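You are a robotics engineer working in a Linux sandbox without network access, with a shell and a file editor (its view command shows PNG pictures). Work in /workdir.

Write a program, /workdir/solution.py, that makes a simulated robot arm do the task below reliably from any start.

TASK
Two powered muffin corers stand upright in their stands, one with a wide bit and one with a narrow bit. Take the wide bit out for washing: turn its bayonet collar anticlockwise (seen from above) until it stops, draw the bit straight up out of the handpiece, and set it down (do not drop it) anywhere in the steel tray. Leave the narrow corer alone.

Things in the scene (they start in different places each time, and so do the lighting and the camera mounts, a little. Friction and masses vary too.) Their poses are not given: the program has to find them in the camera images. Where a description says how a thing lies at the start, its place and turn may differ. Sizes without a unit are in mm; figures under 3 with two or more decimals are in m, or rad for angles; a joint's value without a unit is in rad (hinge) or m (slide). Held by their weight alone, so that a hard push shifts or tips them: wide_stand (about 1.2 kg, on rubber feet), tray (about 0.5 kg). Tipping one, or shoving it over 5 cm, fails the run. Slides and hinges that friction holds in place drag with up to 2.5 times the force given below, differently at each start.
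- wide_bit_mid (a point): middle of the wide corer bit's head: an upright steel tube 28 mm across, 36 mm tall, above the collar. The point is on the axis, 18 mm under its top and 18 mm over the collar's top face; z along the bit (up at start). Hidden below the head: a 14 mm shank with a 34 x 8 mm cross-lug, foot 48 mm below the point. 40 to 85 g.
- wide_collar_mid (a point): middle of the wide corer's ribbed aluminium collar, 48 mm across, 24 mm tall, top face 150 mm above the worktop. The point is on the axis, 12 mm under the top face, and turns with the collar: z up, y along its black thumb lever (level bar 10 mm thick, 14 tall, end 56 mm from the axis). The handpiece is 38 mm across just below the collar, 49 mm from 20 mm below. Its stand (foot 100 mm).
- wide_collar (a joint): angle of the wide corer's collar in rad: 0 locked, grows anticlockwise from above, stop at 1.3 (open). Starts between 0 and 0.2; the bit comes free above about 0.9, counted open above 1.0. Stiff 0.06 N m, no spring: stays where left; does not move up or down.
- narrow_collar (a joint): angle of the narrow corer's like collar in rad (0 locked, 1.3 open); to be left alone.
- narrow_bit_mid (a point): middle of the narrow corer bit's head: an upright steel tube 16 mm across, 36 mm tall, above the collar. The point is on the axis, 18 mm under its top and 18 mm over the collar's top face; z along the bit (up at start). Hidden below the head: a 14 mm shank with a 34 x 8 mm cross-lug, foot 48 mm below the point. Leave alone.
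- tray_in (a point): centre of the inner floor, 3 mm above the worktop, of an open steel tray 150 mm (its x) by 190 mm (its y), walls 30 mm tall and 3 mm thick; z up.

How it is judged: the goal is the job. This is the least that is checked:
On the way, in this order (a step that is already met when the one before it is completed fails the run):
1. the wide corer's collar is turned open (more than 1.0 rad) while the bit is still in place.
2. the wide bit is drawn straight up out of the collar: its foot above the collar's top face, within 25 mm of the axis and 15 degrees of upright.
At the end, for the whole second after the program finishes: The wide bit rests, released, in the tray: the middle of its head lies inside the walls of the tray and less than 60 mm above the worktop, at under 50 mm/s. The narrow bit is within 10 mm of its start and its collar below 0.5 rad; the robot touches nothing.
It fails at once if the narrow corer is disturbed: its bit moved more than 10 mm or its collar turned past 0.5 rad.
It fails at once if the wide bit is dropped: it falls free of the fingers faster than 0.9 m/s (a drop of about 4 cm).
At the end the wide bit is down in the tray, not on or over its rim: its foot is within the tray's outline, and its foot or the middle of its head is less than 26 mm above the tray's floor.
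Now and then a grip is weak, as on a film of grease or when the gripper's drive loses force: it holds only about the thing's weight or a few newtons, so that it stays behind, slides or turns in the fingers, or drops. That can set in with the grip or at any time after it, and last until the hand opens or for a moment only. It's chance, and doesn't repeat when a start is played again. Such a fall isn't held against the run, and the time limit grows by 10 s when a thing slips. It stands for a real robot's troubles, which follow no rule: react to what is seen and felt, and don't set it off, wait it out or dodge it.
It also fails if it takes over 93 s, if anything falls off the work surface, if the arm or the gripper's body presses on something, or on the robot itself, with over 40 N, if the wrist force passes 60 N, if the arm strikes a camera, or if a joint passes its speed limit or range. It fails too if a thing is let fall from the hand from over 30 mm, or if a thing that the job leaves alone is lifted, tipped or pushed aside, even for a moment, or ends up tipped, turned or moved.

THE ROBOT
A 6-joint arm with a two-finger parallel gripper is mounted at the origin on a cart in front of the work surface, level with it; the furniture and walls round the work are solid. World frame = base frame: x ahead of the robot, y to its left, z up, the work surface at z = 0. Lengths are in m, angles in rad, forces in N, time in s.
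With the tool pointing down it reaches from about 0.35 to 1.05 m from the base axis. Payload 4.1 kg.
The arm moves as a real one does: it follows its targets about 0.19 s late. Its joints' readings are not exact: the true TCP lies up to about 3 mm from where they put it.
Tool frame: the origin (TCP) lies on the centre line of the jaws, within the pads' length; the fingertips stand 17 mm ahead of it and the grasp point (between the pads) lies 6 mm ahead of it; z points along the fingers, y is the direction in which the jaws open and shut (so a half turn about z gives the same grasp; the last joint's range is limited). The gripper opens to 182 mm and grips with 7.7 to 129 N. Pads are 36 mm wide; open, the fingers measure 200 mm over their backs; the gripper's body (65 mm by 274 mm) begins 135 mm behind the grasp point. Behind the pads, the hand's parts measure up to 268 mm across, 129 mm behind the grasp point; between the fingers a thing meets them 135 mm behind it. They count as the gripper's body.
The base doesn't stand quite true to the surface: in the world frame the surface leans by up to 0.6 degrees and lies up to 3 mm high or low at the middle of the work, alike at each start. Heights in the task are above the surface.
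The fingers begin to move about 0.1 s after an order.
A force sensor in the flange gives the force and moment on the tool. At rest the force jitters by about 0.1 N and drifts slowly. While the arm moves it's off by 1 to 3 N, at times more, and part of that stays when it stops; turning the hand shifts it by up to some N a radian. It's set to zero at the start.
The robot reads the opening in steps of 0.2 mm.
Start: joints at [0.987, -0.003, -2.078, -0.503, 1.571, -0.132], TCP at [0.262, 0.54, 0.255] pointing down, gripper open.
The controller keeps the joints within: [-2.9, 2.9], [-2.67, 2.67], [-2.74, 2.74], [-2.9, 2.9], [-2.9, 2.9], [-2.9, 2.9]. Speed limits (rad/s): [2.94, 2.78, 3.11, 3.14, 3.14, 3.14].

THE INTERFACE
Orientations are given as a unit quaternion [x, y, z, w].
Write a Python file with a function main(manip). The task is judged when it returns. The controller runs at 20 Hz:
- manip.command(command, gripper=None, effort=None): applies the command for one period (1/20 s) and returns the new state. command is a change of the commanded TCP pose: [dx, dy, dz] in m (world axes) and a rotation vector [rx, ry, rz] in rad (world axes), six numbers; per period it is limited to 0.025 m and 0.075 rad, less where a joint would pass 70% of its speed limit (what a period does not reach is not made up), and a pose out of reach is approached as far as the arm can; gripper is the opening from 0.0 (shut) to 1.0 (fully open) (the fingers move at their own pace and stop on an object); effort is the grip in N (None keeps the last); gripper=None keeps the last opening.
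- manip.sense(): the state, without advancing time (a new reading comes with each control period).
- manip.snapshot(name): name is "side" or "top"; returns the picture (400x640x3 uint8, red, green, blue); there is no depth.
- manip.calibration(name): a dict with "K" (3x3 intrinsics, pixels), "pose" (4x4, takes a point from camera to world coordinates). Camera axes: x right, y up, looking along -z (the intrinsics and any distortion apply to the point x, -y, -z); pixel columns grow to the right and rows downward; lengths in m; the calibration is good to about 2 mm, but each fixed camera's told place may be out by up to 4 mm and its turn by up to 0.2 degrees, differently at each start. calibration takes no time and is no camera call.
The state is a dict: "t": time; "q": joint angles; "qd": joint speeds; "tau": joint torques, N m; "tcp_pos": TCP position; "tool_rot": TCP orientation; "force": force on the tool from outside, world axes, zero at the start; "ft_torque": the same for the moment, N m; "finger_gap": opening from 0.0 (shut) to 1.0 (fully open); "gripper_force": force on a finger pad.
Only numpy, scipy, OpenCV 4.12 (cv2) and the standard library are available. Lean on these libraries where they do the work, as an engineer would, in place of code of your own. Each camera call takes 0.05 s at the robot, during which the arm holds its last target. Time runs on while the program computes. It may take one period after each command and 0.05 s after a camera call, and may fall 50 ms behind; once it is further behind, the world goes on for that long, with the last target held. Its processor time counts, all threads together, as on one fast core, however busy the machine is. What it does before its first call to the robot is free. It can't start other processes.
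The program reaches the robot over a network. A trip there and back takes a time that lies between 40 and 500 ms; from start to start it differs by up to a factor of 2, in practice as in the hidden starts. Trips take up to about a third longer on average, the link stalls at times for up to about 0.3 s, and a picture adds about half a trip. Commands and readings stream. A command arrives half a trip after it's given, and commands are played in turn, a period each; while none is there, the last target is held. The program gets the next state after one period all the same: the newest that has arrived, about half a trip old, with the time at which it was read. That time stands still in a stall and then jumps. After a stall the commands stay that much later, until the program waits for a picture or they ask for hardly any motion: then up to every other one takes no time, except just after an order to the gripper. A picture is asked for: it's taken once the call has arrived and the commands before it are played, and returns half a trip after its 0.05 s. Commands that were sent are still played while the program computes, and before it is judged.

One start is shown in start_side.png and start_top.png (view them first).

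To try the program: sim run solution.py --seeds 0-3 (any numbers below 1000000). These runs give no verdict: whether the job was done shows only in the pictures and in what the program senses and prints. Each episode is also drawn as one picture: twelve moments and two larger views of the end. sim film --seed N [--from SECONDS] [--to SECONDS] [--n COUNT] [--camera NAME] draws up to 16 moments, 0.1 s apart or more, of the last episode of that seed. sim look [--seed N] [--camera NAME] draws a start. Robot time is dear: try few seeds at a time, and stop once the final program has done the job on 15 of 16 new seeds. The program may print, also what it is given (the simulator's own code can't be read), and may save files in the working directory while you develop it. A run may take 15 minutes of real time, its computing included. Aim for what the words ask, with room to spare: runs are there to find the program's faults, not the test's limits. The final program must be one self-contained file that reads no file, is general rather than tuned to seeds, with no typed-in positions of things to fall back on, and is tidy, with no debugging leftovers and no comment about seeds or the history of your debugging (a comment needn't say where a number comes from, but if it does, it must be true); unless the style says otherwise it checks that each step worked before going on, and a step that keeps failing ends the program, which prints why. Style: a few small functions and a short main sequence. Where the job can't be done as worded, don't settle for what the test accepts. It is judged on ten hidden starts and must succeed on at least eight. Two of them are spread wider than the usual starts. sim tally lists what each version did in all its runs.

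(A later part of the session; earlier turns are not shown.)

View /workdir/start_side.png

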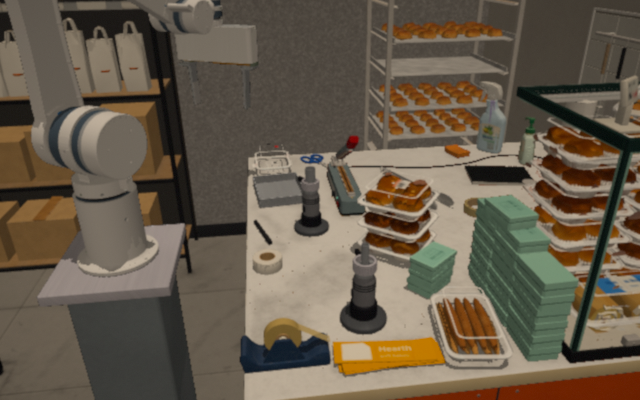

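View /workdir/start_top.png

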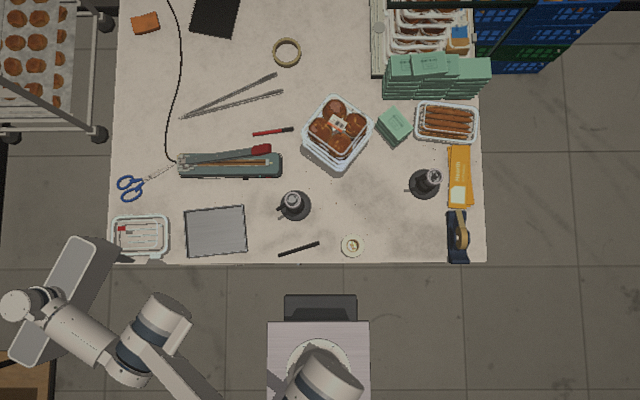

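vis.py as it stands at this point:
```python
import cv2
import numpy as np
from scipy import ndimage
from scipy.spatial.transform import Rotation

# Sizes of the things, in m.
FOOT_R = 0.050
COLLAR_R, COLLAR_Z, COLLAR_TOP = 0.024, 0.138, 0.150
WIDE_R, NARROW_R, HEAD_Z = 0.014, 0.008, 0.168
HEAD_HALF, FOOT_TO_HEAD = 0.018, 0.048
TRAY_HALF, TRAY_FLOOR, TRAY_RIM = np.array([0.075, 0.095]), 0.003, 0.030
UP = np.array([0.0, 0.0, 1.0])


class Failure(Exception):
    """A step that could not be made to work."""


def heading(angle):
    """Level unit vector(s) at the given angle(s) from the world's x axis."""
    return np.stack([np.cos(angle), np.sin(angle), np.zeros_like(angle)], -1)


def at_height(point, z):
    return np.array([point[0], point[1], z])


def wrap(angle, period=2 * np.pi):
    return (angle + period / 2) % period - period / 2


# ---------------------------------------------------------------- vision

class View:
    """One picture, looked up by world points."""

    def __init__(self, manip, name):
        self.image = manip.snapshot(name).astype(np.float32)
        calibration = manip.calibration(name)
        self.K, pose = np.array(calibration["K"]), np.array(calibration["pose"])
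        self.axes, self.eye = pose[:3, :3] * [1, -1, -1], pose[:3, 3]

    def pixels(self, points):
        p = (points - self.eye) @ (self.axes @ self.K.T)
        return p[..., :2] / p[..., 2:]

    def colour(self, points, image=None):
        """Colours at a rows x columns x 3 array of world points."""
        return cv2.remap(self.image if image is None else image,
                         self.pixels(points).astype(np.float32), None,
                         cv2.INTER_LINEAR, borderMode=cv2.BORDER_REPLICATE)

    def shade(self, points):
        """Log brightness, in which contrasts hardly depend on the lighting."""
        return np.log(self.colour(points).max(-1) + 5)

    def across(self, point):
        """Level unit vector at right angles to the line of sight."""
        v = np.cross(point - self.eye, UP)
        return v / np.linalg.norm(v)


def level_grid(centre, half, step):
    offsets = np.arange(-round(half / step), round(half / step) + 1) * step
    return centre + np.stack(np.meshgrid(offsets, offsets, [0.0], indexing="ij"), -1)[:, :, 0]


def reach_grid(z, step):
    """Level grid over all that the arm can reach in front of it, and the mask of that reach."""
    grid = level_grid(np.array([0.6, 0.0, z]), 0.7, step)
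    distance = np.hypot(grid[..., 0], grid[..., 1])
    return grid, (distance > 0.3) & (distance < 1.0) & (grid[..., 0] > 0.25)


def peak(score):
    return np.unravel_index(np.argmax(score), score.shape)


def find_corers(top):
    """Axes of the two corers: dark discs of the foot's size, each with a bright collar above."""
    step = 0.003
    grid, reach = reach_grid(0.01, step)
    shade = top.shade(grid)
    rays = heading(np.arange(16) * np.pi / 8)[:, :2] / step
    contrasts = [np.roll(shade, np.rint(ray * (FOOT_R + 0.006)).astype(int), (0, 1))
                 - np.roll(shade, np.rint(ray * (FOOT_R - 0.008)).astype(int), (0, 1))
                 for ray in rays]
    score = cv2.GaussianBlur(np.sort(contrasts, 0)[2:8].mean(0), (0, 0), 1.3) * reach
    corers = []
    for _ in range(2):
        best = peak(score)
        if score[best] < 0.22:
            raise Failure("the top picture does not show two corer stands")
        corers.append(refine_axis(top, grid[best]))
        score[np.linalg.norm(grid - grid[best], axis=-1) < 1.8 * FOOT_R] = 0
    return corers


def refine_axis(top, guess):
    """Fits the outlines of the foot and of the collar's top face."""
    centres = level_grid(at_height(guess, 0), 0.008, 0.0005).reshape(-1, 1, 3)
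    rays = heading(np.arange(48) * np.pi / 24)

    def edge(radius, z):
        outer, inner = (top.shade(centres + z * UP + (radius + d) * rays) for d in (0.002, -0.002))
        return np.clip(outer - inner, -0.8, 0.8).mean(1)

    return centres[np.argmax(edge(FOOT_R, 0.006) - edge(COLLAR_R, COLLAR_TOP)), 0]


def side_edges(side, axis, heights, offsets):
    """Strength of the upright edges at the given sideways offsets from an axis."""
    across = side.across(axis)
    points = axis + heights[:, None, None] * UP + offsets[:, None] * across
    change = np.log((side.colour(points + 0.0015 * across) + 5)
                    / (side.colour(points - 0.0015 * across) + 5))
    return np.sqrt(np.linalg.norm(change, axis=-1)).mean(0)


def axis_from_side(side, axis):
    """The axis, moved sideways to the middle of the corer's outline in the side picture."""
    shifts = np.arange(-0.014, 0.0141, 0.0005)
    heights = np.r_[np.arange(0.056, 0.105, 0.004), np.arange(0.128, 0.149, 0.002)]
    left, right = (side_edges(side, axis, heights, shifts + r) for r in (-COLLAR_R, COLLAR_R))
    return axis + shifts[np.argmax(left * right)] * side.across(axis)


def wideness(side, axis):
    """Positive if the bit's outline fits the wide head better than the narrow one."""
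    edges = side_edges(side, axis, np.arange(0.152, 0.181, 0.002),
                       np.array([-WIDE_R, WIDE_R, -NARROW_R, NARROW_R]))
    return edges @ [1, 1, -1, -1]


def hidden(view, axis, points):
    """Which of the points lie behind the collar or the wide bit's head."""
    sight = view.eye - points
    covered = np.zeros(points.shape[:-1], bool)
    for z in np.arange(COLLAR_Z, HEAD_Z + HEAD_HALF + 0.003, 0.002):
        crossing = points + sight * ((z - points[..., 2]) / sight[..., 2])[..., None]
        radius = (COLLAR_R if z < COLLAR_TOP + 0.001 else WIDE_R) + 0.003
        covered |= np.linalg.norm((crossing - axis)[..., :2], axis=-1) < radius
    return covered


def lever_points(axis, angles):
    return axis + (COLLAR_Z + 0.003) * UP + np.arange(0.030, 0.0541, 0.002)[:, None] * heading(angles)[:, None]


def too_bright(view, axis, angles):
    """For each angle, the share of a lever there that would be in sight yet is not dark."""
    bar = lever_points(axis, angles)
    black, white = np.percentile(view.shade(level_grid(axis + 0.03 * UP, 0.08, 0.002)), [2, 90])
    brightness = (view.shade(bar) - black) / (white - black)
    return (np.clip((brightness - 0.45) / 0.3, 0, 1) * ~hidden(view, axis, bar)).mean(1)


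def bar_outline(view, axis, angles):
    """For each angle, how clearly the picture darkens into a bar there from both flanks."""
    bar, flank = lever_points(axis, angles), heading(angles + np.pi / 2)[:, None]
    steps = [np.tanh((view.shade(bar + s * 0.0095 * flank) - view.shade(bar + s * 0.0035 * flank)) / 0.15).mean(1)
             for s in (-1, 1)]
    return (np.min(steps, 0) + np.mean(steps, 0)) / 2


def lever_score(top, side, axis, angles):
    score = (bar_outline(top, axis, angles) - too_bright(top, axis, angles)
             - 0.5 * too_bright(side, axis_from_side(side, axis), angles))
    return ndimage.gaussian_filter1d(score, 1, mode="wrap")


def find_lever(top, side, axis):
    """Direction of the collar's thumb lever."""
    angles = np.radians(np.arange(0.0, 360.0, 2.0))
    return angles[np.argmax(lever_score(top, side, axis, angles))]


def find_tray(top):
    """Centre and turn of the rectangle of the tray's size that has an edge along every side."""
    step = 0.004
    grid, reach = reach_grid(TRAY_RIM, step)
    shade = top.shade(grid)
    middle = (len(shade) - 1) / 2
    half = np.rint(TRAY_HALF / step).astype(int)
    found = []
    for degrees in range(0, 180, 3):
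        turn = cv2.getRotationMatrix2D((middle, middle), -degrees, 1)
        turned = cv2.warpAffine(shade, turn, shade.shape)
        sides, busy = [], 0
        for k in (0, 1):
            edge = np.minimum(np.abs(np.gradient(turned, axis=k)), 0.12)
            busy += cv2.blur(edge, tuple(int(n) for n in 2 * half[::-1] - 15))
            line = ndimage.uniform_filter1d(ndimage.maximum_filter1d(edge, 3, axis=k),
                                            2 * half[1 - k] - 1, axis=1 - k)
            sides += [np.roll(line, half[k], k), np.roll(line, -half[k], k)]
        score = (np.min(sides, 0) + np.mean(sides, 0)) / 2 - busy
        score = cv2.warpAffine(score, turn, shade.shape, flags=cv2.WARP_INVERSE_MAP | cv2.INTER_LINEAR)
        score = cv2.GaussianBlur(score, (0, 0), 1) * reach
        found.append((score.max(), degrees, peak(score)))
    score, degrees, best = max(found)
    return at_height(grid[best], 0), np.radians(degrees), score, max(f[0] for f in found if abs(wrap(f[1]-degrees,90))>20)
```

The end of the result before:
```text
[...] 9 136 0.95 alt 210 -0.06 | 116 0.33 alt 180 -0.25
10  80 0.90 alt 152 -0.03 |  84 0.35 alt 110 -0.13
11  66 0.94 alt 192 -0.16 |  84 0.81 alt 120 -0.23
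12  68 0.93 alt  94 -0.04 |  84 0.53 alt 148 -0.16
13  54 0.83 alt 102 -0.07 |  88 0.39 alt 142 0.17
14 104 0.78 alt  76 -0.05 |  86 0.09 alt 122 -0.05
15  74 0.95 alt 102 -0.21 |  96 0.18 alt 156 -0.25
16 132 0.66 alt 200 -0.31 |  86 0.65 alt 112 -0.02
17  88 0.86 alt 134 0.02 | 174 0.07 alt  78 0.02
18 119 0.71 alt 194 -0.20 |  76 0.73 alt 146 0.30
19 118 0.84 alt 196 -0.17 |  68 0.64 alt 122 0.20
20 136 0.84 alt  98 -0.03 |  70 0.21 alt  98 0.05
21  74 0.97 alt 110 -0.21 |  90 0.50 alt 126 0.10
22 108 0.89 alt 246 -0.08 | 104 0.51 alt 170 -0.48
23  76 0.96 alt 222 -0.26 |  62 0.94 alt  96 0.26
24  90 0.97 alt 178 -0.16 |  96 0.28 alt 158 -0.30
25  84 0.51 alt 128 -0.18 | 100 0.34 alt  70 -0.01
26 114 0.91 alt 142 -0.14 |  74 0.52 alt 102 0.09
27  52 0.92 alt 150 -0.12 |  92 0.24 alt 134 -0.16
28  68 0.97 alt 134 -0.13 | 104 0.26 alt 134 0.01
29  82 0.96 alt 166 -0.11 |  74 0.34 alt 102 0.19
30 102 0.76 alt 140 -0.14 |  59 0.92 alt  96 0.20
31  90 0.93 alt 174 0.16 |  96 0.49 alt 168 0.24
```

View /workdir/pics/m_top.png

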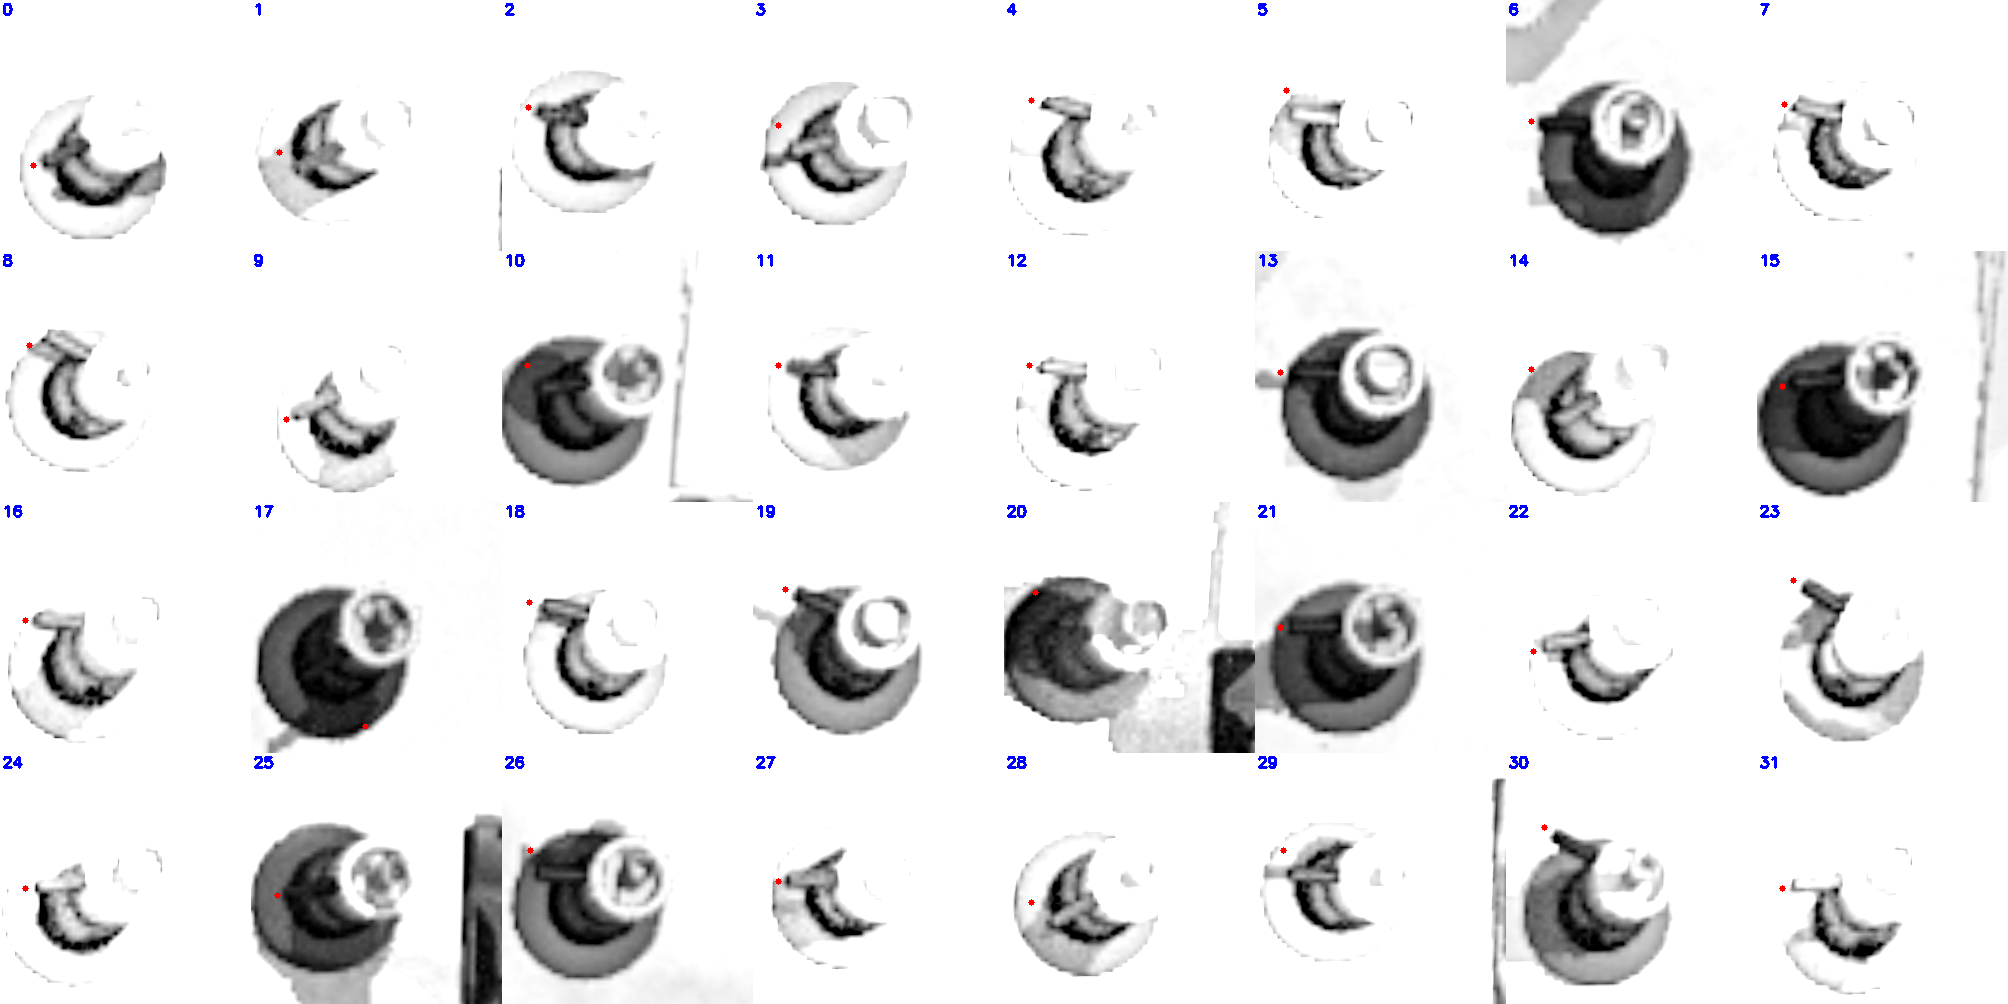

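```bash
cd /workdir; cat > tl2.py <<'E'
import pickle,itertools
from vis import *
class M:
    def __init__(s,d): s.d=d
    def snapshot(s,n): return s.d[n][0]
    def calibration(s,n): return s.d['c'+n]
R=[115,118,82,112,76,88,88,80,66,117,104,85,85,90,128,94,86,128,78,68,100,88,104,62,98,100,88,92,124,88,60,97]
an=np.radians(np.arange(0,360,2.)); F=[];Y=[]
def side_outline(view,axis,angles):
    bar=lever_points(axis,angles)-0.003*UP
    flank=np.cross(heading(angles)[:,None],view.eye-bar); flank*=0.011/np.linalg.norm(flank,axis=-1,keepdims=True)
    c=np.minimum(view.shade(bar+flank),view.shade(bar-flank))-view.shade(bar)
    return (np.clip(c/0.5,0,1)*~hidden(view,axis,bar)).mean(1)
for i in range(32):
    m=M(pickle.load(open(f'data/s{i}.pkl','rb')))
    top,side=View(m,'top'),View(m,'side')
    for k,c in enumerate(sorted(find_corers(top),key=lambda c:-c[1])):
        s=axis_from_side(side,c)
        Y.append(np.radians(R[i]) if k else find_lever(top,side,c))
        F.append([bar_outline(top,c,an),-too_bright(top,c,an),-too_bright(side,s,an),-np.minimum(top.shade(lever_points(c,an)+.003*UP)[:,:-1].std(1)/.25,1),side_outline(side,s,an)])
F=ndimage.gaussian_filter1d(np.array(F),1,axis=-1,mode='wrap');Y=np.array(Y)
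d=abs(wrap(an-Y[:,None])); out=[]
for w in itertools.product([1],[.5,1,2],[.5,1,1.5],[0,.5,1],[0,.5,1]):
    e=np.einsum('k,nka->na',w,F); er=np.degrees(d[range(64),e.argmax(1)])
    mg=np.where(d<.35,e,-9).max(1)-np.where(d>.55,e,-9).max(1)
    out.append((mg.min().round(2),w,np.sort(er)[-4:].round(),np.argsort(er)[-4:]//2,np.sort(mg)[:4].round(2)))
for o in sorted(out,key=lambda o:-o[0])[:20]: print(*o)
E
python3 tl2.py
```

```text
-0.13 (1, 0.5, 0.5, 0, 0.5) [20. 22. 30. 46.] [10  3 20 17] [-0.13 -0.08  0.06  0.07]
-0.13 (1, 0.5, 1, 0, 0.5) [20. 20. 22. 30.] [28 10  3 20] [-0.13  0.03  0.03  0.06]
-0.13 (1, 0.5, 1.5, 0, 0.5) [22. 30. 42. 52.] [ 3 20 14 17] [-0.13 -0.12 -0.06  0.06]
-0.13 (1, 0.5, 1.5, 0.5, 0.5) [18. 20. 20. 30.] [ 5 28 10 20] [-0.13  0.01  0.03  0.14]
-0.13 (1, 0.5, 1.5, 0.5, 1) [18. 20. 30. 34.] [ 5 10 20 21] [-0.13 -0.03  0.11  0.12]
-0.13 (1, 1, 0.5, 0, 0.5) [20. 22. 30. 46.] [10  3 20 17] [-0.13 -0.08  0.06  0.07]
-0.13 (1, 1, 0.5, 0, 1) [30. 34. 52. 80.] [20 21 13  3] [-0.13 -0.12 -0.1  -0.06]
-0.13 (1, 1, 1, 0, 0.5) [20. 20. 22. 30.] [28 10  3 20] [-0.13  0.03  0.03  0.06]
-0.13 (1, 1, 1, 0, 1) [30. 34. 52. 80.] [20 21 13  3] [-0.13 -0.12 -0.1  -0.04]
-0.13 (1, 1, 1.5, 0, 0.5) [22. 30. 42. 50.] [ 3 20 14 17] [-0.13 -0.12 -0.06  0.06]
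-0.13 (1, 1, 1.5, 0, 1) [30. 34. 52. 80.] [20 21 13  3] [-0.13 -0.12 -0.1  -0.01]
-0.13 (1, 1, 1.5, 0.5, 0.5) [18. 20. 20. 30.] [ 5 28 10 20] [-0.13  0.02  0.04  0.18]
-0.13 (1, 1, 1.5, 0.5, 1) [18. 20. 30. 34.] [ 5 10 20 21] [-0.13 -0.03  0.12  0.18]
-0.13 (1, 2, 0.5, 0, 0.5) [20. 20. 30. 46.] [28 10 20 17] [-0.13 -0.08  0.06  0.12]
-0.13 (1, 2, 0.5, 0, 1) [20. 30. 34. 52.] [10 20 21 13] [-0.13 -0.12 -0.1   0.05]
-0.13 (1, 2, 1, 0, 0.5) [20. 20. 22. 30.] [28 10  3 20] [-0.13  0.03  0.03  0.06]
-0.13 (1, 2, 1, 0, 1) [20. 30. 34. 52.] [10 20 21 13] [-0.13 -0.12 -0.1   0.05]
-0.13 (1, 2, 1.5, 0, 0.5) [22. 30. 42. 50.] [ 3 20 14 17] [-0.13 -0.12 -0.05  0.06]
-0.13 (1, 2, 1.5, 0, 1) [20. 30. 34. 52.] [10 20 21 13] [-0.13 -0.12 -0.1   0.05]
-0.13 (1, 2, 1.5, 0.5, 0.5) [18. 20. 20. 30.] [ 5 28 10 20] [-0.13  0.03  0.04  0.23]
```

```bash
cd /workdir; python3 - <<'E'
s=open('vis.py').read()
a=s.index('def lever_points'); b=s.index('def find_tray')
s=s[:a]+'''def lever_points(axis, angles, z):
    """For each angle, points along the middle of a lever that points that way."""
    return axis + z * UP + np.arange(0.030, 0.0541, 0.002)[:, None] * heading(angles)[:, None]


def too_bright(view, axis, angles):
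    """For each angle, the share of a lever there that would be in sight yet is not dark."""
    bar = lever_points(axis, angles, COLLAR_Z + 0.003)
    black, white = np.percentile(view.shade(level_grid(axis + 0.03 * UP, 0.08, 0.002)), [2, 90])
    brightness = (view.shade(bar) - black) / (white - black)
    return (np.clip((brightness - 0.45) / 0.3, 0, 1) * ~hidden(view, axis, bar)).mean(1)


def lever_from_top(top, axis, angles):
    """For each angle, how well an even dark bar with an edge on both flanks fits."""
    bar, flank = lever_points(axis, angles, COLLAR_Z + 0.003), heading(angles + np.pi / 2)[:, None]
    edges = [np.tanh((top.shade(bar + 0.0095 * f) - top.shade(bar + 0.0035 * f)) / 0.15).mean(1)
             for f in (flank, -flank)]
    uneven = np.minimum(2 * top.shade(bar[:, :-1] + 0.003 * UP).std(1), 0.5)
    return (np.min(edges, 0) + np.mean(edges, 0)) / 2 - uneven - too_bright(top, axis, angles)


def lever_from_side(side, axis, angles):
    """For each angle, how well a dark bar fits wherever the corer would not hide it."""
    bar = lever_points(axis, angles, COLLAR_Z)
    flank = np.cross(heading(angles)[:, None], side.eye - bar)
    flank *= 0.011 / np.linalg.norm(flank, axis=-1, keepdims=True)
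    contrast = np.minimum(side.shade(bar + flank), side.shade(bar - flank)) - side.shade(bar)
    outline = (np.clip(contrast, 0, 0.5) * ~hidden(side, axis, bar)).mean(1)
    return outline - 1.5 * too_bright(side, axis, angles)


def find_lever(top, side, axis):
    """Direction of the collar's thumb lever; between near rivals if the pictures leave doubt."""
    angles = np.radians(np.arange(0.0, 360.0, 2.0))
    score = (lever_from_top(top, axis, angles)
             + lever_from_side(side, axis_from_side(side, axis), angles))
    return angles[np.argmax(ndimage.gaussian_filter1d(np.exp(score / 0.15), 10, mode="wrap"))]


'''+s[b:]
a=s.index('    return at_height(grid[best], 0), np.radians')
s=s[:a]+'''    if score < 0.05:
        raise Failure("the top picture does not show the tray")
    return at_height(grid[best], 0), np.radians(degrees)
'''
open('vis.py','w').write(s)
E
cat > arm.py <<'E'


# ---------------------------------------------------------------- motion

def pointing_down(yaw):
    """Tool pointing down with its x axis at the given yaw; the jaws close across that axis."""
    return Rotation.from_euler("xz", [np.pi, yaw])


class Arm:
    """Keeps track of the commanded pose and streams smooth moves to the robot."""

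    def __init__(self, manip):
        self.manip = manip
        self.state = manip.sense()
        self.pos = np.array(self.state["tcp_pos"])
        self.rot = Rotation.from_quat(self.state["tool_rot"])
        self.home = self.pos, self.rot
        self.opening, self.effort = self.gap, LIGHT_GRIP

    @property
    def gap(self):
        return self.state["finger_gap"] * FULL_GAP

    @property
    def yaw(self):
        """Yaw of the tool as last read."""
        x = Rotation.from_quat(self.state["tool_rot"]).apply([1, 0, 0])
        return np.arctan2(x[1], x[0])

    def step(self, pos=None, rot=None):
        pos = self.pos if pos is None else pos
        rot = self.rot if rot is None else rot
        change = np.r_[pos - self.pos, (rot * self.rot.inv()).as_rotvec()]
        self.state = self.manip.command(change, self.opening / FULL_GAP, self.effort)
        self.pos, self.rot = pos, rot
        return self.state

    def wait(self, seconds):
        return [self.step() for _ in range(round(seconds / PERIOD))]

    def mean(self, key, seconds=0.25):
        return np.mean([state[key] for state in self.wait(seconds)], 0)

    def move(self, pos, rot=None, speed=0.25, turn_speed=0.9, until=lambda: False):
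        """Eases along a straight line; returns True if `until` cut the move short."""
        start, start_rot = self.pos, self.rot
        turn = np.zeros(3) if rot is None else (rot * start_rot.inv()).as_rotvec()
        seconds = max(np.linalg.norm(pos - start) / speed, np.linalg.norm(turn) / turn_speed, 0.3)
        for u in np.linspace(0, 1, int(seconds / PERIOD) + 2)[1:]:
            share = u * u * (3 - 2 * u)
            self.step(start + share * (pos - start), Rotation.from_rotvec(share * turn) * start_rot)
            if until():
                return True
        return False
E
cat > exp.py <<'E'
PERIOD=.05; FULL_GAP=.182; LIGHT_GRIP=8.
def probe(arm,width):
    arm.wait(1.0); f0=arm.mean('force'); m0=arm.mean('ft_torque'); y=arm.rot.apply([0,1,0]); x=arm.rot.apply([1,0,0]); first=None
    print('track err',((arm.state['tcp_pos']-arm.pos)*1e3).round(2))
    def pr(s): print('%.2f cmd %.1f gap %.1f gf %.2f fy %.2f fx %.2f fz %.2f mz %.3f'%(s['t'],arm.opening*1e3,arm.gap*1e3,s['gripper_force'],(s['force']-f0)@y,(s['force']-f0)@x,(s['force']-f0)[2],(s['ft_torque']-m0)[2]))
    while arm.opening>width-.01:
        arm.opening-=.0005; s=arm.step(); f=(s['force']-f0)@y
        if abs(f)>.25: pr(s)
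        if abs(f)>.7: first=np.sign(f)*(arm.gap-width)/2; break
    for _ in range(12): pr(arm.step())
    print('off',first); arm.opening=width+.025; arm.move(arm.pos+(first or 0)*y); arm.wait(.3)
def main(manip):
    top,side=View(manip,'top'),View(manip,'side')
    cs=find_corers(top); c=max(cs,key=lambda c:wideness(side,axis_from_side(side,c)))
    a=find_lever(top,side,c); tray,_=find_tray(top); print(c,axis_from_side(side,c),a); c=(c+axis_from_side(side,c))/2
    arm=Arm(manip); arm.opening=.056
    arm.move(at_height(c,.27),pointing_down(a-np.pi/2)); arm.move(at_height(c,.178),speed=.1)
    probe(arm,.028); arm.opening=.076
    arm.move(arm.pos,pointing_down(a-np.pi)); arm.move(at_height(arm.pos,.144),speed=.06)
    probe(arm,.048); print(arm.pos-c)
    arm.opening=.04; arm.effort=12; arm.wait(1.5); f0=arm.mean('force'); m0=arm.mean('ft_torque'); y0=arm.yaw
    def pr(s): print('%.2f yaw %.3f z %.4f gap %.1f gf %.1f'%(s['t'],wrap(arm.yaw-y0),s['tcp_pos'][2],arm.gap*1e3,s['gripper_force']),(s['force']-f0).round(1),(s['ft_torque']-m0).round(3))
    print(f0,m0)
    for i in range(75):
        s=arm.step(rot=Rotation.from_rotvec([0,0,.02])*arm.rot)
        if i%2: pr(s)
    for i in range(20):
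        s=arm.step()
        if i%2: pr(s)
    arm.opening=.07; arm.wait(.6); arm.move(at_height(arm.pos,.175),speed=.06); arm.wait(1); f0=arm.mean('force'); arm.opening=.01; arm.effort=20
    for i in range(24):
        s=arm.step()
        if i%2: pr(s)
    for i in range(60):
        s=arm.step(arm.pos+.001*UP)
        if i%4==0: pr(s)
    arm.move(at_height(arm.pos,.27)); arm.move(at_height(tray,.27),pointing_down(np.pi/2)); arm.move(at_height(tray,.075),speed=.15); arm.effort=8; arm.wait(1); f0=arm.mean('force')
    for i in range(80):
        s=arm.step(arm.pos-.0004*UP)
        if i%4==0: pr(s)
        if s['force'][2]-f0[2]>3: break
    for i in range(16): pr(arm.step())
    arm.opening=.06; arm.wait(1); arm.move(at_height(arm.pos,.27)); arm.wait(1)
E
cat vis.py arm.py exp.py > e1.py; sim run e1.py --seeds 9
```

```text
seed 9: ran (44.4 s, 0.47 s of it while the program computed)
  peaks (forces smoothed over 0.04 s; joint_speed as a share of its limit): {'wrist_N': 19.4, 'joint_speed': 0.42}
  printed:
    [ 0.586  -0.1925  0.    ] [ 0.57763612 -0.1909849   0.        ] 2.0245819323134224
    track err [0.33 0.55 0.52]
    7.37 cmd 52.5 gap 56.1 gf 0.00 fy 0.30 fx -0.52 fz -0.28 mz 0.010
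    7.42 cmd 52.0 gap 56.1 gf 0.00 fy 0.52 fx -0.09 fz 0.18 mz 0.000
    7.57 cmd 51.0 gap 55.4 gf 0.00 fy 0.29 fx -0.13 fz 0.09 mz 0.001
    7.72 cmd 49.0 gap 54.0 gf 0.00 fy 0.44 fx -0.18 fz -0.14 mz 0.001
    7.84 cmd 47.5 gap 52.8 gf 0.00 fy 0.27 fx -0.25 fz 0.06 mz -0.003
    8.24 cmd 44.0 gap 49.1 gf 0.00 fy -0.36 fx 0.16 fz 0.04 mz -0.001
    8.31 cmd 43.5 gap 48.4 gf 0.00 fy -0.28 fx -0.41 fz 0.50 mz -0.001
    8.48 cmd 41.5 gap 46.6 gf 0.00 fy 0.32 fx -0.27 fz 0.06 mz 0.008
    8.62 cmd 40.0 gap 45.2 gf 0.00 fy 0.35 fx -0.31 fz 0.22 mz 0.004
    8.88 cmd 37.5 gap 42.7 gf 0.00 fy -0.63 fx -0.12 fz 0.11 mz 0.002
    9.06 cmd 36.0 gap 40.8 gf 0.00 fy -0.29 fx -0.41 fz -0.23 mz 0.005
    9.28 cmd 33.5 gap 38.7 gf 0.00 fy -0.34 fx -0.23 fz -0.02 mz 0.001
    9.34 cmd 33.0 gap 38.0 gf 0.00 fy -0.26 fx -0.07 fz 0.18 mz -0.001
    9.39 cmd 32.5 gap 37.6 gf 0.00 fy 0.26 fx -0.16 fz -0.28 mz 0.003
    9.87 cmd 28.0 gap 32.9 gf 0.00 fy 0.27 fx -0.21 fz 0.02 mz -0.003
    9.97 cmd 27.0 gap 31.8 gf 0.44 fy 0.34 fx -0.14 fz 0.52 mz 0.002
    10.00 cmd 26.5 gap 31.5 gf 0.79 fy 1.61 fx -0.09 fz 1.53 mz 0.009
    10.05 cmd 26.5 gap 31.1 gf 1.26 fy 2.21 fx -0.26 fz 2.56 mz 0.005
    10.10 cmd 26.5 gap 30.6 gf 1.33 fy 2.37 fx -0.70 fz 2.43 mz 0.008
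    10.15 cmd 26.5 gap 29.9 gf 1.21 fy 2.58 fx -1.20 fz 1.74 mz -0.004
    10.20 cmd 26.5 gap 29.4 gf 1.44 fy 2.68 fx -0.89 fz 3.14 mz 0.001
    10.25 cmd 26.5 gap 29.0 gf 1.59 fy 2.83 fx -0.80 fz 3.25 mz -0.002
    10.30 cmd 26.5 gap 28.5 gf 1.73 fy 3.29 fx -0.73 fz 3.98 mz -0.003
    10.34 cmd 26.5 gap 28.0 gf 5.00 fy 3.48 fx -0.91 fz 4.09 mz -0.001
    10.39 cmd 26.5 gap 28.0 gf 8.02 fy 3.58 fx -0.86 fz 3.67 mz 0.006
    10.44 cmd 26.5 gap 28.0 gf 8.02 fy 3.70 fx -0.64 fz 3.63 mz 0.005
    10.49 cmd 26.5 gap 28.0 gf 8.02 fy 3.69 fx -0.57 fz 3.72 mz 0.002
    10.56 cmd 26.5 gap 28.0 gf 8.02 fy 3.66 fx -0.53 fz 3.51 mz -0.000
    10.61 cmd 26.5 gap 28.0 gf 8.02 fy 3.48 fx -0.72 fz 3.93 mz 0.005
    off 0.0017621431708388213
    track err [-0.01 -0.5   0.83]
    15.07 cmd 75.5 gap 76.0 gf 0.00 fy -0.34 fx -0.29 fz 0.19 mz 0.001
    15.18 cmd 74.5 gap 76.0 gf 0.00 fy -0.34 fx 0.13 fz 0.23 mz 0.005
    15.28 cmd 73.0 gap 76.0 gf 0.00 fy -0.34 fx -0.14 fz 0.24 mz -0.001
    15.46 cmd 72.0 gap 76.0 gf 0.00 fy -0.39 fx 0.15 fz -0.19 mz -0.004
    15.68 cmd 69.5 gap 74.4 gf 0.00 fy -0.65 fx -0.03 fz -0.01 mz 0.001
    15.72 cmd 69.0 gap 73.9 gf 0.00 fy -0.33 fx 0.01 fz 0.40 mz -0.004
    15.78 cmd 68.5 gap 73.5 gf 0.00 fy -0.37 fx -0.49 fz 0.36 mz 0.003
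    15.87 cmd 68.0 gap 72.6 gf 0.00 fy -0.50 fx -0.14 fz 0.42 mz 0.003
    15.95 cmd 67.0 gap 72.1 gf 0.00 fy -0.27 fx -0.46 fz 0.21 mz 0.007
    16.00 cmd 66.5 gap 71.6 gf 0.00 fy -0.37 fx -0.14 fz 0.72 mz -0.002
    16.11 cmd 65.5 gap 70.5 gf 0.00 fy -0.64 fx -0.27 fz -0.01 mz -0.001
    16.16 cmd 65.0 gap 70.0 gf 0.00 fy -0.29 fx -0.25 fz 0.55 mz 0.003
    16.21 cmd 64.5 gap 69.5 gf 0.00 fy -0.46 fx -0.15 fz 0.25 mz 0.002
    16.24 cmd 64.0 gap 69.3 gf 0.00 fy -0.38 fx -0.32 fz 0.28 mz -0.001
    16.34 cmd 63.0 gap 68.4 gf 0.00 fy -0.29 fx 0.10 fz 0.51 mz -0.004
    16.45 cmd 62.0 gap 67.2 gf 0.00 fy -0.74 fx -0.37 fz 0.10 mz -0.006
    16.48 cmd 62.0 gap 67.0 gf 0.00 fy -0.62 fx -0.15 fz 0.45 mz -0.002
    16.52 cmd 62.0 gap 66.3 gf 0.00 fy -0.23 fx -0.20 fz 0.69 mz 0.002
    16.60 cmd 62.0 gap 65.6 gf 0.00 fy -0.55 fx -0.31 fz 0.44 mz 0.000
    16.65 cmd 62.0 gap 65.1 gf 0.00 fy -0.64 fx 0.01 fz -0.01 mz 0.002
    16.69 cmd 62.0 gap 64.7 gf 0.00 fy -0.28 fx -0.27 fz 0.27 mz 0.002
    16.73 cmd 62.0 gap 64.2 gf 0.00 fy -0.17 fx -0.42 fz 0.37 mz 0.002
    16.78 cmd 62.0 gap 63.7 gf 0.00 fy -0.36 fx -0.52 fz 0.56 mz 0.005
    16.87 cmd 62.0 gap 63.0 gf 0.00 fy -0.27 fx -0.09 fz 0.43 mz 0.004
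    16.92 cmd 62.0 gap 62.4 gf 0.00 fy -0.04 fx 0.15 fz 0.46 mz 0.003
    16.94 cmd 62.0 gap 62.4 gf 0.00 fy -0.36 fx -0.05 fz 0.31 mz 0.006
    16.99 cmd 62.0 gap 62.1 gf 0.00 fy -0.17 fx -0.14 fz 0.37 mz 0.002
    17.05 cmd 62.0 gap 62.1 gf 0.00 fy -0.45 fx -0.34 fz 0.53 mz -0.002
    off -0.009610452349582792
    [0.00941029 0.00262914 0.144     ]
    [-8.55798413 -4.6121403   0.01652388] [-1.14156756  1.35788906  0.07992854]
    19.77 yaw -0.000 z 0.1445 gap 46.6 gf 12.0 [ 0.  -0.1 -0.2] [ 0.001 -0.001  0.001]
    19.86 yaw -0.000 z 0.1445 gap 46.6 gf 12.0 [ 0.1  0.4 -0.2] [0.003 0.004 0.001]
    19.93 yaw -0.000 z 0.1445 gap 46.6 gf 12.0 [0.4 0.3 0. ] [ 0.006 -0.     0.006]
    19.98 yaw -0.000 z 0.1445 gap 46.6 gf 12.0 [-0.   0.6  0.2] [0.006 0.003 0.005]
    20.16 yaw 0.005 z 0.1444 gap 46.6 gf 12.0 [ 2.4  0.2 -3.4] [ 0.124 -0.77  -0.066]
    20.27 yaw 0.038 z 0.1444 gap 46.6 gf 12.0 [ 3.8  1.8 -5.6] [ 0.536 -1.081 -0.093]
    20.35 yaw 0.068 z 0.1444 gap 46.6 gf 12.0 [ 3.8  1.3 -5.8] [ 0.5   -1.099 -0.099]
    20.46 yaw 0.109 z 0.1444 gap 46.6 gf 12.0 [ 3.9  1.1 -5.1] [ 0.517 -1.16  -0.087]
    20.54 yaw 0.142 z 0.1444 gap 46.6 gf 12.0 [ 4.2  1.  -5.5] [ 0.508 -1.198 -0.094]
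    20.66 yaw 0.188 z 0.1444 gap 46.6 gf 12.0 [ 4.8  1.6 -5.8] [ 0.506 -1.252 -0.11 ]
    20.73 yaw 0.214 z 0.1444 gap 46.6 gf 12.0 [ 4.6  1.8 -6.5] [ 0.506 -1.275 -0.102]
    20.78 yaw 0.236 z 0.1444 gap 46.6 gf 12.0 [ 4.7  0.9 -6.2] [ 0.515 -1.302 -0.096]
    20.86 yaw 0.266 z 0.1444 gap 46.6 gf 12.0 [ 4.7  1.7 -5.5] [ 0.522 -1.343 -0.099]
    21.05 yaw 0.342 z 0.1444 gap 46.6 gf 12.0 [ 4.9  1.  -5.9] [ 0.529 -1.426 -0.095]
    21.16 yaw 0.385 z 0.1444 gap 46.6 gf 12.0 [ 4.7  1.3 -6.8] [ 0.528 -1.473 -0.09 ]
    21.26 yaw 0.418 z 0.1444 gap 46.6 gf 12.0 [ 5.1  1.3 -6.4] [ 0.544 -1.505 -0.092]
    21.36 yaw 0.452 z 0.1444 gap 46.6 gf 12.0 [ 5.4  1.1 -6.3] [ 0.553 -1.537 -0.096]
    21.46 yaw 0.490 z 0.1444 gap 46.6 gf 12.0 [ 5.4  1.5 -6. ] [ 0.61  -1.54  -0.095]
    21.55 yaw 0.526 z 0.1444 gap 46.6 gf 12.0 [ 5.2  1.8 -6.9] [ 0.608 -1.572 -0.097]
    21.64 yaw 0.562 z 0.1444 gap 46.6 gf 12.0 [ 5.5  1.8 -6.7] [ 0.62  -1.604 -0.093]
    21.74 yaw 0.602 z 0.1444 gap 46.6 gf 12.0 [ 5.6  1.1 -6.8] [ 0.636 -1.641 -0.091]
    21.84 yaw 0.642 z 0.1444 gap 46.6 gf 12.0 [ 5.7  1.  -5.9] [ 0.356 -1.4   -0.098]
    21.88 yaw 0.659 z 0.1444 gap 46.6 gf 12.0 [ 5.6  1.  -6.7] [ 0.337 -1.409 -0.105]
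    22.01 yaw 0.709 z 0.1444 gap 46.6 gf 12.0 [ 6.   0.9 -5.7] [ 0.368 -1.446 -0.113]
    22.14 yaw 0.762 z 0.1444 gap 46.6 gf 12.0 [ 5.9  0.8 -6.3] [ 0.382 -1.49  -0.108]
    22.19 yaw 0.782 z 0.1444 gap 46.6 gf 12.0 [ 5.9  1.2 -5.9] [ 0.394 -1.503 -0.107]
    22.29 yaw 0.822 z 0.1444 gap 46.6 gf 12.0 [ 5.6 -0.  -6.9] [ 0.394 -1.534 -0.1  ]
    22.45 yaw 0.885 z 0.1444 gap 46.6 gf 12.0 [ 7.1  0.9 -6. ] [ 0.438 -1.571 -0.119]
    22.55 yaw 0.925 z 0.1444 gap 46.6 gf 12.0 [ 6.8  0.4 -6. ] [ 0.471 -1.601 -0.107]
    22.66 yaw 0.969 z 0.1444 gap 46.6 gf 12.0 [ 6.8  0.5 -6.2] [ 0.49  -1.617 -0.118]
    22.74 yaw 1.002 z 0.1444 gap 46.6 gf 12.0 [ 6.9  0.6 -6.1] [ 0.505 -1.641 -0.107]
    22.84 yaw 1.042 z 0.1444 gap 46.6 gf 12.0 [ 6.6 -0.  -5.7] [ 0.533 -1.658 -0.104]
    22.93 yaw 1.076 z 0.1444 gap 46.6 gf 12.0 [ 6.1  1.3 -7.1] [ 0.535 -1.68  -0.112]
    23.00 yaw 1.106 z 0.1444 gap 46.6 gf 12.0 [ 6.   0.5 -5.8] [ 0.119 -1.506 -0.115]
    23.10 yaw 1.146 z 0.1444 gap 46.6 gf 12.0 [ 6.6 -0.4 -5.3] [ 0.152 -1.538 -0.115]
    23.20 yaw 1.186 z 0.1444 gap 46.6 gf 12.0 [ 6.4  0.9 -6.1] [ 0.715 -1.526 -0.185]
    23.36 yaw 1.249 z 0.1444 gap 46.6 gf 12.0 [ 6.1  1.9 -6. ] [ 0.687 -1.383 -0.168]
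    23.52 yaw 1.312 z 0.1444 gap 46.6 gf 12.0 [ 6.9  1.3 -5.3] [ 0.678 -1.384 -0.161]
    23.58 yaw 1.339 z 0.1444 gap 46.6 gf 12.0 [ 6.9  1.7 -5.2] [ 0.672 -1.404 -0.161]
    23.64 yaw 1.362 z 0.1444 gap 46.6 gf 12.0 [ 6.6  1.3 -5. ] [ 0.671 -1.412 -0.156]
    23.74 yaw 1.402 z 0.1444 gap 46.6 gf 12.0 [ 6.2  1.3 -6.1] [ 0.667 -1.448 -0.159]
    23.91 yaw 1.466 z 0.1444 gap 46.6 gf 12.0 [ 6.8  1.8 -5.2] [ 0.66  -1.471 -0.16 ]
    23.98 yaw 1.482 z 0.1444 gap 46.6 gf 12.0 [ 7.   1.6 -5.7] [ 0.657 -1.488 -0.149]
    24.07 yaw 1.493 z 0.1444 gap 46.6 gf 12.0 [ 7.3  0.7 -6. ] [ 0.662 -1.493 -0.16 ]
    24.22 yaw 1.499 z 0.1444 gap 46.6 gf 12.0 [ 7.3  1.5 -5.9] [ 0.658 -1.496 -0.156]
    24.31 yaw 1.500 z 0.1444 gap 46.6 gf 12.0 [ 7.2  1.5 -5.3] [ 0.663 -1.496 -0.167]
    24.34 yaw 1.500 z 0.1444 gap 46.6 gf 12.0 [ 7.3  1.3 -6.1] [ 0.656 -1.496 -0.162]
    26.90 yaw 1.500 z 0.1755 gap 70.0 gf 0.0 [-0.   0.3  0.2] [ 1.152 -1.366 -0.057]
    27.01 yaw 1.500 z 0.1755 gap 70.0 gf 0.0 [-0.3 -0.1 -0.2] [ 1.155 -1.359 -0.056]
    27.11 yaw 1.500 z 0.1755 gap 70.0 gf 0.0 [ 0.2  0.1 -0. ] [ 1.156 -1.365 -0.055]
    27.20 yaw 1.500 z 0.1755 gap 70.0 gf 0.0 [-0.1  0.4  0.2] [ 1.159 -1.366 -0.055]
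    27.31 yaw 1.500 z 0.1755 gap 61.7 gf 0.0 [-0.8  0.2  0.3] [ 1.145 -1.377 -0.059]
    27.42 yaw 1.500 z 0.1755 gap 36.9 gf 0.0 [-0.4  0.3  0.1] [ 1.141 -1.37  -0.056]
    27.48 yaw 1.500 z 0.1755 gap 27.6 gf 20.0 [-1.9  3.4  3.7] [ 2.161 -0.792 -0.053]
    27.57 yaw 1.500 z 0.1757 gap 27.6 gf 20.0 [-2.2  2.4 -1.8] [ 1.795 -0.782 -0.053]
    27.69 yaw 1.500 z 0.1757 gap 27.6 gf 20.0 [-1.8  2.3 -1.6] [ 1.792 -0.787 -0.052]
    27.80 yaw 1.500 z 0.1757 gap 27.6 gf 20.0 [-2.3  2.1 -1.7] [ 1.793 -0.782 -0.05 ]
    27.89 yaw 1.500 z 0.1757 gap 27.6 gf 20.0 [-2.2  2.1 -2.2] [ 1.79  -0.785 -0.047]
    27.95 yaw 1.500 z 0.1757 gap 27.6 gf 20.0 [-2.   2.3 -1.7] [ 1.794 -0.782 -0.048]
    28.00 yaw 1.500 z 0.1757 gap 27.6 gf 20.0 [-2.3  2.4 -2. ] [ 1.795 -0.791 -0.05 ]
    28.23 yaw 1.500 z 0.1757 gap 27.6 gf 20.0 [-2.2  2.3 -1.7] [ 1.792 -0.783 -0.048]
    28.45 yaw 1.500 z 0.1757 gap 27.6 gf 20.0 [-1.9  2.  -1.1] [ 1.739 -0.878 -0.056]
    28.67 yaw 1.500 z 0.1783 gap 27.6 gf 20.0 [-1.4  1.8 -3.5] [ 1.686 -0.91  -0.047]
    28.85 yaw 1.499 z 0.1833 gap 27.6 gf 19.9 [-0.1 -0.4 -1.5] [ 1.161 -1.375 -0.049]
    29.02 yaw 1.499 z 0.1861 gap 27.6 gf 19.9 [-0.4 -0.5 -1.9] [ 1.154 -1.363 -0.045]
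    29.21 yaw 1.499 z 0.1895 gap 27.6 gf 19.9 [-0.  -0.3 -1.2] [ 1.157 -1.368 -0.042]
    29.45 yaw 1.499 z 0.1943 gap 27.6 gf 19.9 [-0.1 -0.1 -1.4] [ 1.152 -1.365 -0.045]
    29.65 yaw 1.499 z 0.1983 gap 27.6 gf 19.9 [ 0.1 -1.  -0.5] [ 1.164 -1.349 -0.037]
    29.80 yaw 1.499 z 0.2012 gap 27.6 gf 19.9 [-0.4 -0.3 -1.1] [ 1.151 -1.367 -0.052]
    30.06 yaw 1.499 z 0.2056 gap 27.6 gf 19.9 [ 0.  -0.1 -1.5] [ 1.151 -1.367 -0.051]
    30.23 yaw 1.499 z 0.2087 gap 27.6 gf 19.9 [ 0.5 -0.2 -0.5] [ 1.155 -1.361 -0.054]
    30.46 yaw 1.499 z 0.2135 gap 27.6 gf 19.9 [-0.1 -0.7 -0.7] [ 1.161 -1.367 -0.042]
    30.66 yaw 1.499 z 0.2174 gap 27.6 gf 19.9 [ 0.3 -0.2 -1.2] [ 1.156 -1.359 -0.051]
    30.84 yaw 1.499 z 0.2211 gap 27.6 gf 19.9 [ 0.6  0.1 -1.5] [ 1.159 -1.359 -0.051]
    36.15 yaw 2.689 z 0.0758 gap 27.8 gf 8.0 [ 0.5  0.5 -0.1] [ 1.144 -1.36  -0.089]
    36.32 yaw 2.689 z 0.0757 gap 27.8 gf 8.0 [ 0.6  0.2 -0.4] [ 1.14  -1.368 -0.097]
    36.45 yaw 2.689 z 0.0757 gap 27.8 gf 8.0 [0.1 0.  0.2] [ 1.135 -1.364 -0.093]
    36.74 yaw 2.689 z 0.0749 gap 27.8 gf 8.0 [ 0.2 -0.1 -0.1] [ 1.136 -1.371 -0.098]
    36.92 yaw 2.689 z 0.0739 gap 27.8 gf 8.0 [ 0.8 -0.1  0.1] [ 1.132 -1.355 -0.094]
    37.16 yaw 2.689 z 0.0725 gap 27.8 gf 8.0 [-0.2  0.1  1. ] [ 1.127 -1.357 -0.1  ]
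    37.36 yaw 2.689 z 0.0709 gap 27.8 gf 8.0 [ 0.4 -0.   0.6] [ 1.13  -1.362 -0.092]
    37.52 yaw 2.689 z 0.0696 gap 27.8 gf 8.0 [ 0.8 -0.   0.5] [ 1.127 -1.354 -0.091]
    37.76 yaw 2.689 z 0.0677 gap 27.8 gf 8.0 [ 0.6  0.3 -0.1] [ 1.133 -1.371 -0.095]
    37.94 yaw 2.689 z 0.0663 gap 27.8 gf 8.0 [ 0.8 -0.2  0.3] [ 1.137 -1.357 -0.081]
    38.15 yaw 2.689 z 0.0646 gap 27.8 gf 8.0 [0.2 0.5 0.2] [ 1.13  -1.365 -0.085]
    38.30 yaw 2.689 z 0.0634 gap 27.8 gf 8.0 [ 0.4  0.  -0.1] [ 1.138 -1.369 -0.089]
    38.55 yaw 2.689 z 0.0614 gap 27.8 gf 8.0 [ 0.5 -0.3  0. ] [ 1.146 -1.363 -0.083]
    38.75 yaw 2.689 z 0.0598 gap 27.8 gf 8.0 [ 0.4 -0.6 -0.2] [ 1.142 -1.366 -0.091]
    38.91 yaw 2.689 z 0.0585 gap 27.8 gf 8.0 [0.2 0.1 0. ] [ 1.137 -1.367 -0.096]
    39.08 yaw 2.689 z 0.0579 gap 27.8 gf 8.0 [-2.6 -0.3 12.4] [ 1.041 -0.506 -0.088]
    39.15 yaw 2.689 z 0.0578 gap 27.8 gf 8.1 [-2.8 -0.5 17. ] [ 1.004 -0.148 -0.076]
    39.20 yaw 2.689 z 0.0577 gap 27.8 gf 8.1 [-3.2 -0.4 18.6] [ 1.045 -0.126 -0.083]
    39.24 yaw 2.689 z 0.0575 gap 27.8 gf 8.1 [-3.4 -0.8 19.3] [ 1.06  -0.148 -0.075]
    39.29 yaw 2.689 z 0.0573 gap 28.0 gf 8.1 [-3.3 -0.4 19.3] [ 1.138 -0.101 -0.078]
    39.36 yaw 2.689 z 0.0569 gap 28.0 gf 8.1 [-3.4 -0.1 19.9] [ 1.163 -0.062 -0.068]
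    39.41 yaw 2.689 z 0.0565 gap 28.0 gf 8.1 [-4.3 -0.4 20.3] [ 1.131  0.048 -0.077]
    39.46 yaw 2.689 z 0.0561 gap 28.0 gf 8.1 [-4.4 -0.3 19.8] [ 1.168  0.047 -0.079]
    39.51 yaw 2.689 z 0.0558 gap 28.0 gf 8.2 [-4.   0.3 19.3] [ 1.193  0.028 -0.084]
    39.56 yaw 2.689 z 0.0554 gap 28.0 gf 8.2 [-4.7  0.7 18.9] [ 1.207  0.063 -0.088]
    39.61 yaw 2.689 z 0.0551 gap 27.8 gf 8.1 [-3.6  0.3 19.5] [ 1.226 -0.133 -0.081]
    39.66 yaw 2.689 z 0.0547 gap 27.8 gf 8.1 [-4.2 -0.5 20. ] [ 1.161 -0.045 -0.085]
    39.71 yaw 2.689 z 0.0545 gap 28.0 gf 8.1 [-4.1  0.  19.3] [ 1.171 -0.094 -0.08 ]
    39.76 yaw 2.689 z 0.0544 gap 28.0 gf 8.1 [-4.3  0.  19.1] [ 1.191  0.009 -0.086]
    39.81 yaw 2.689 z 0.0543 gap 28.0 gf 8.1 [-4.1 -0.5 18.6] [ 1.134 -0.082 -0.085]
    39.86 yaw 2.689 z 0.0543 gap 28.0 gf 8.1 [-4.3 -0.3 19.6] [ 1.163  0.017 -0.082]
seed 9 drawn, picture: /workdir/pics/film_33_9.png
1 run
```

View /workdir/pics/film_33_9.png

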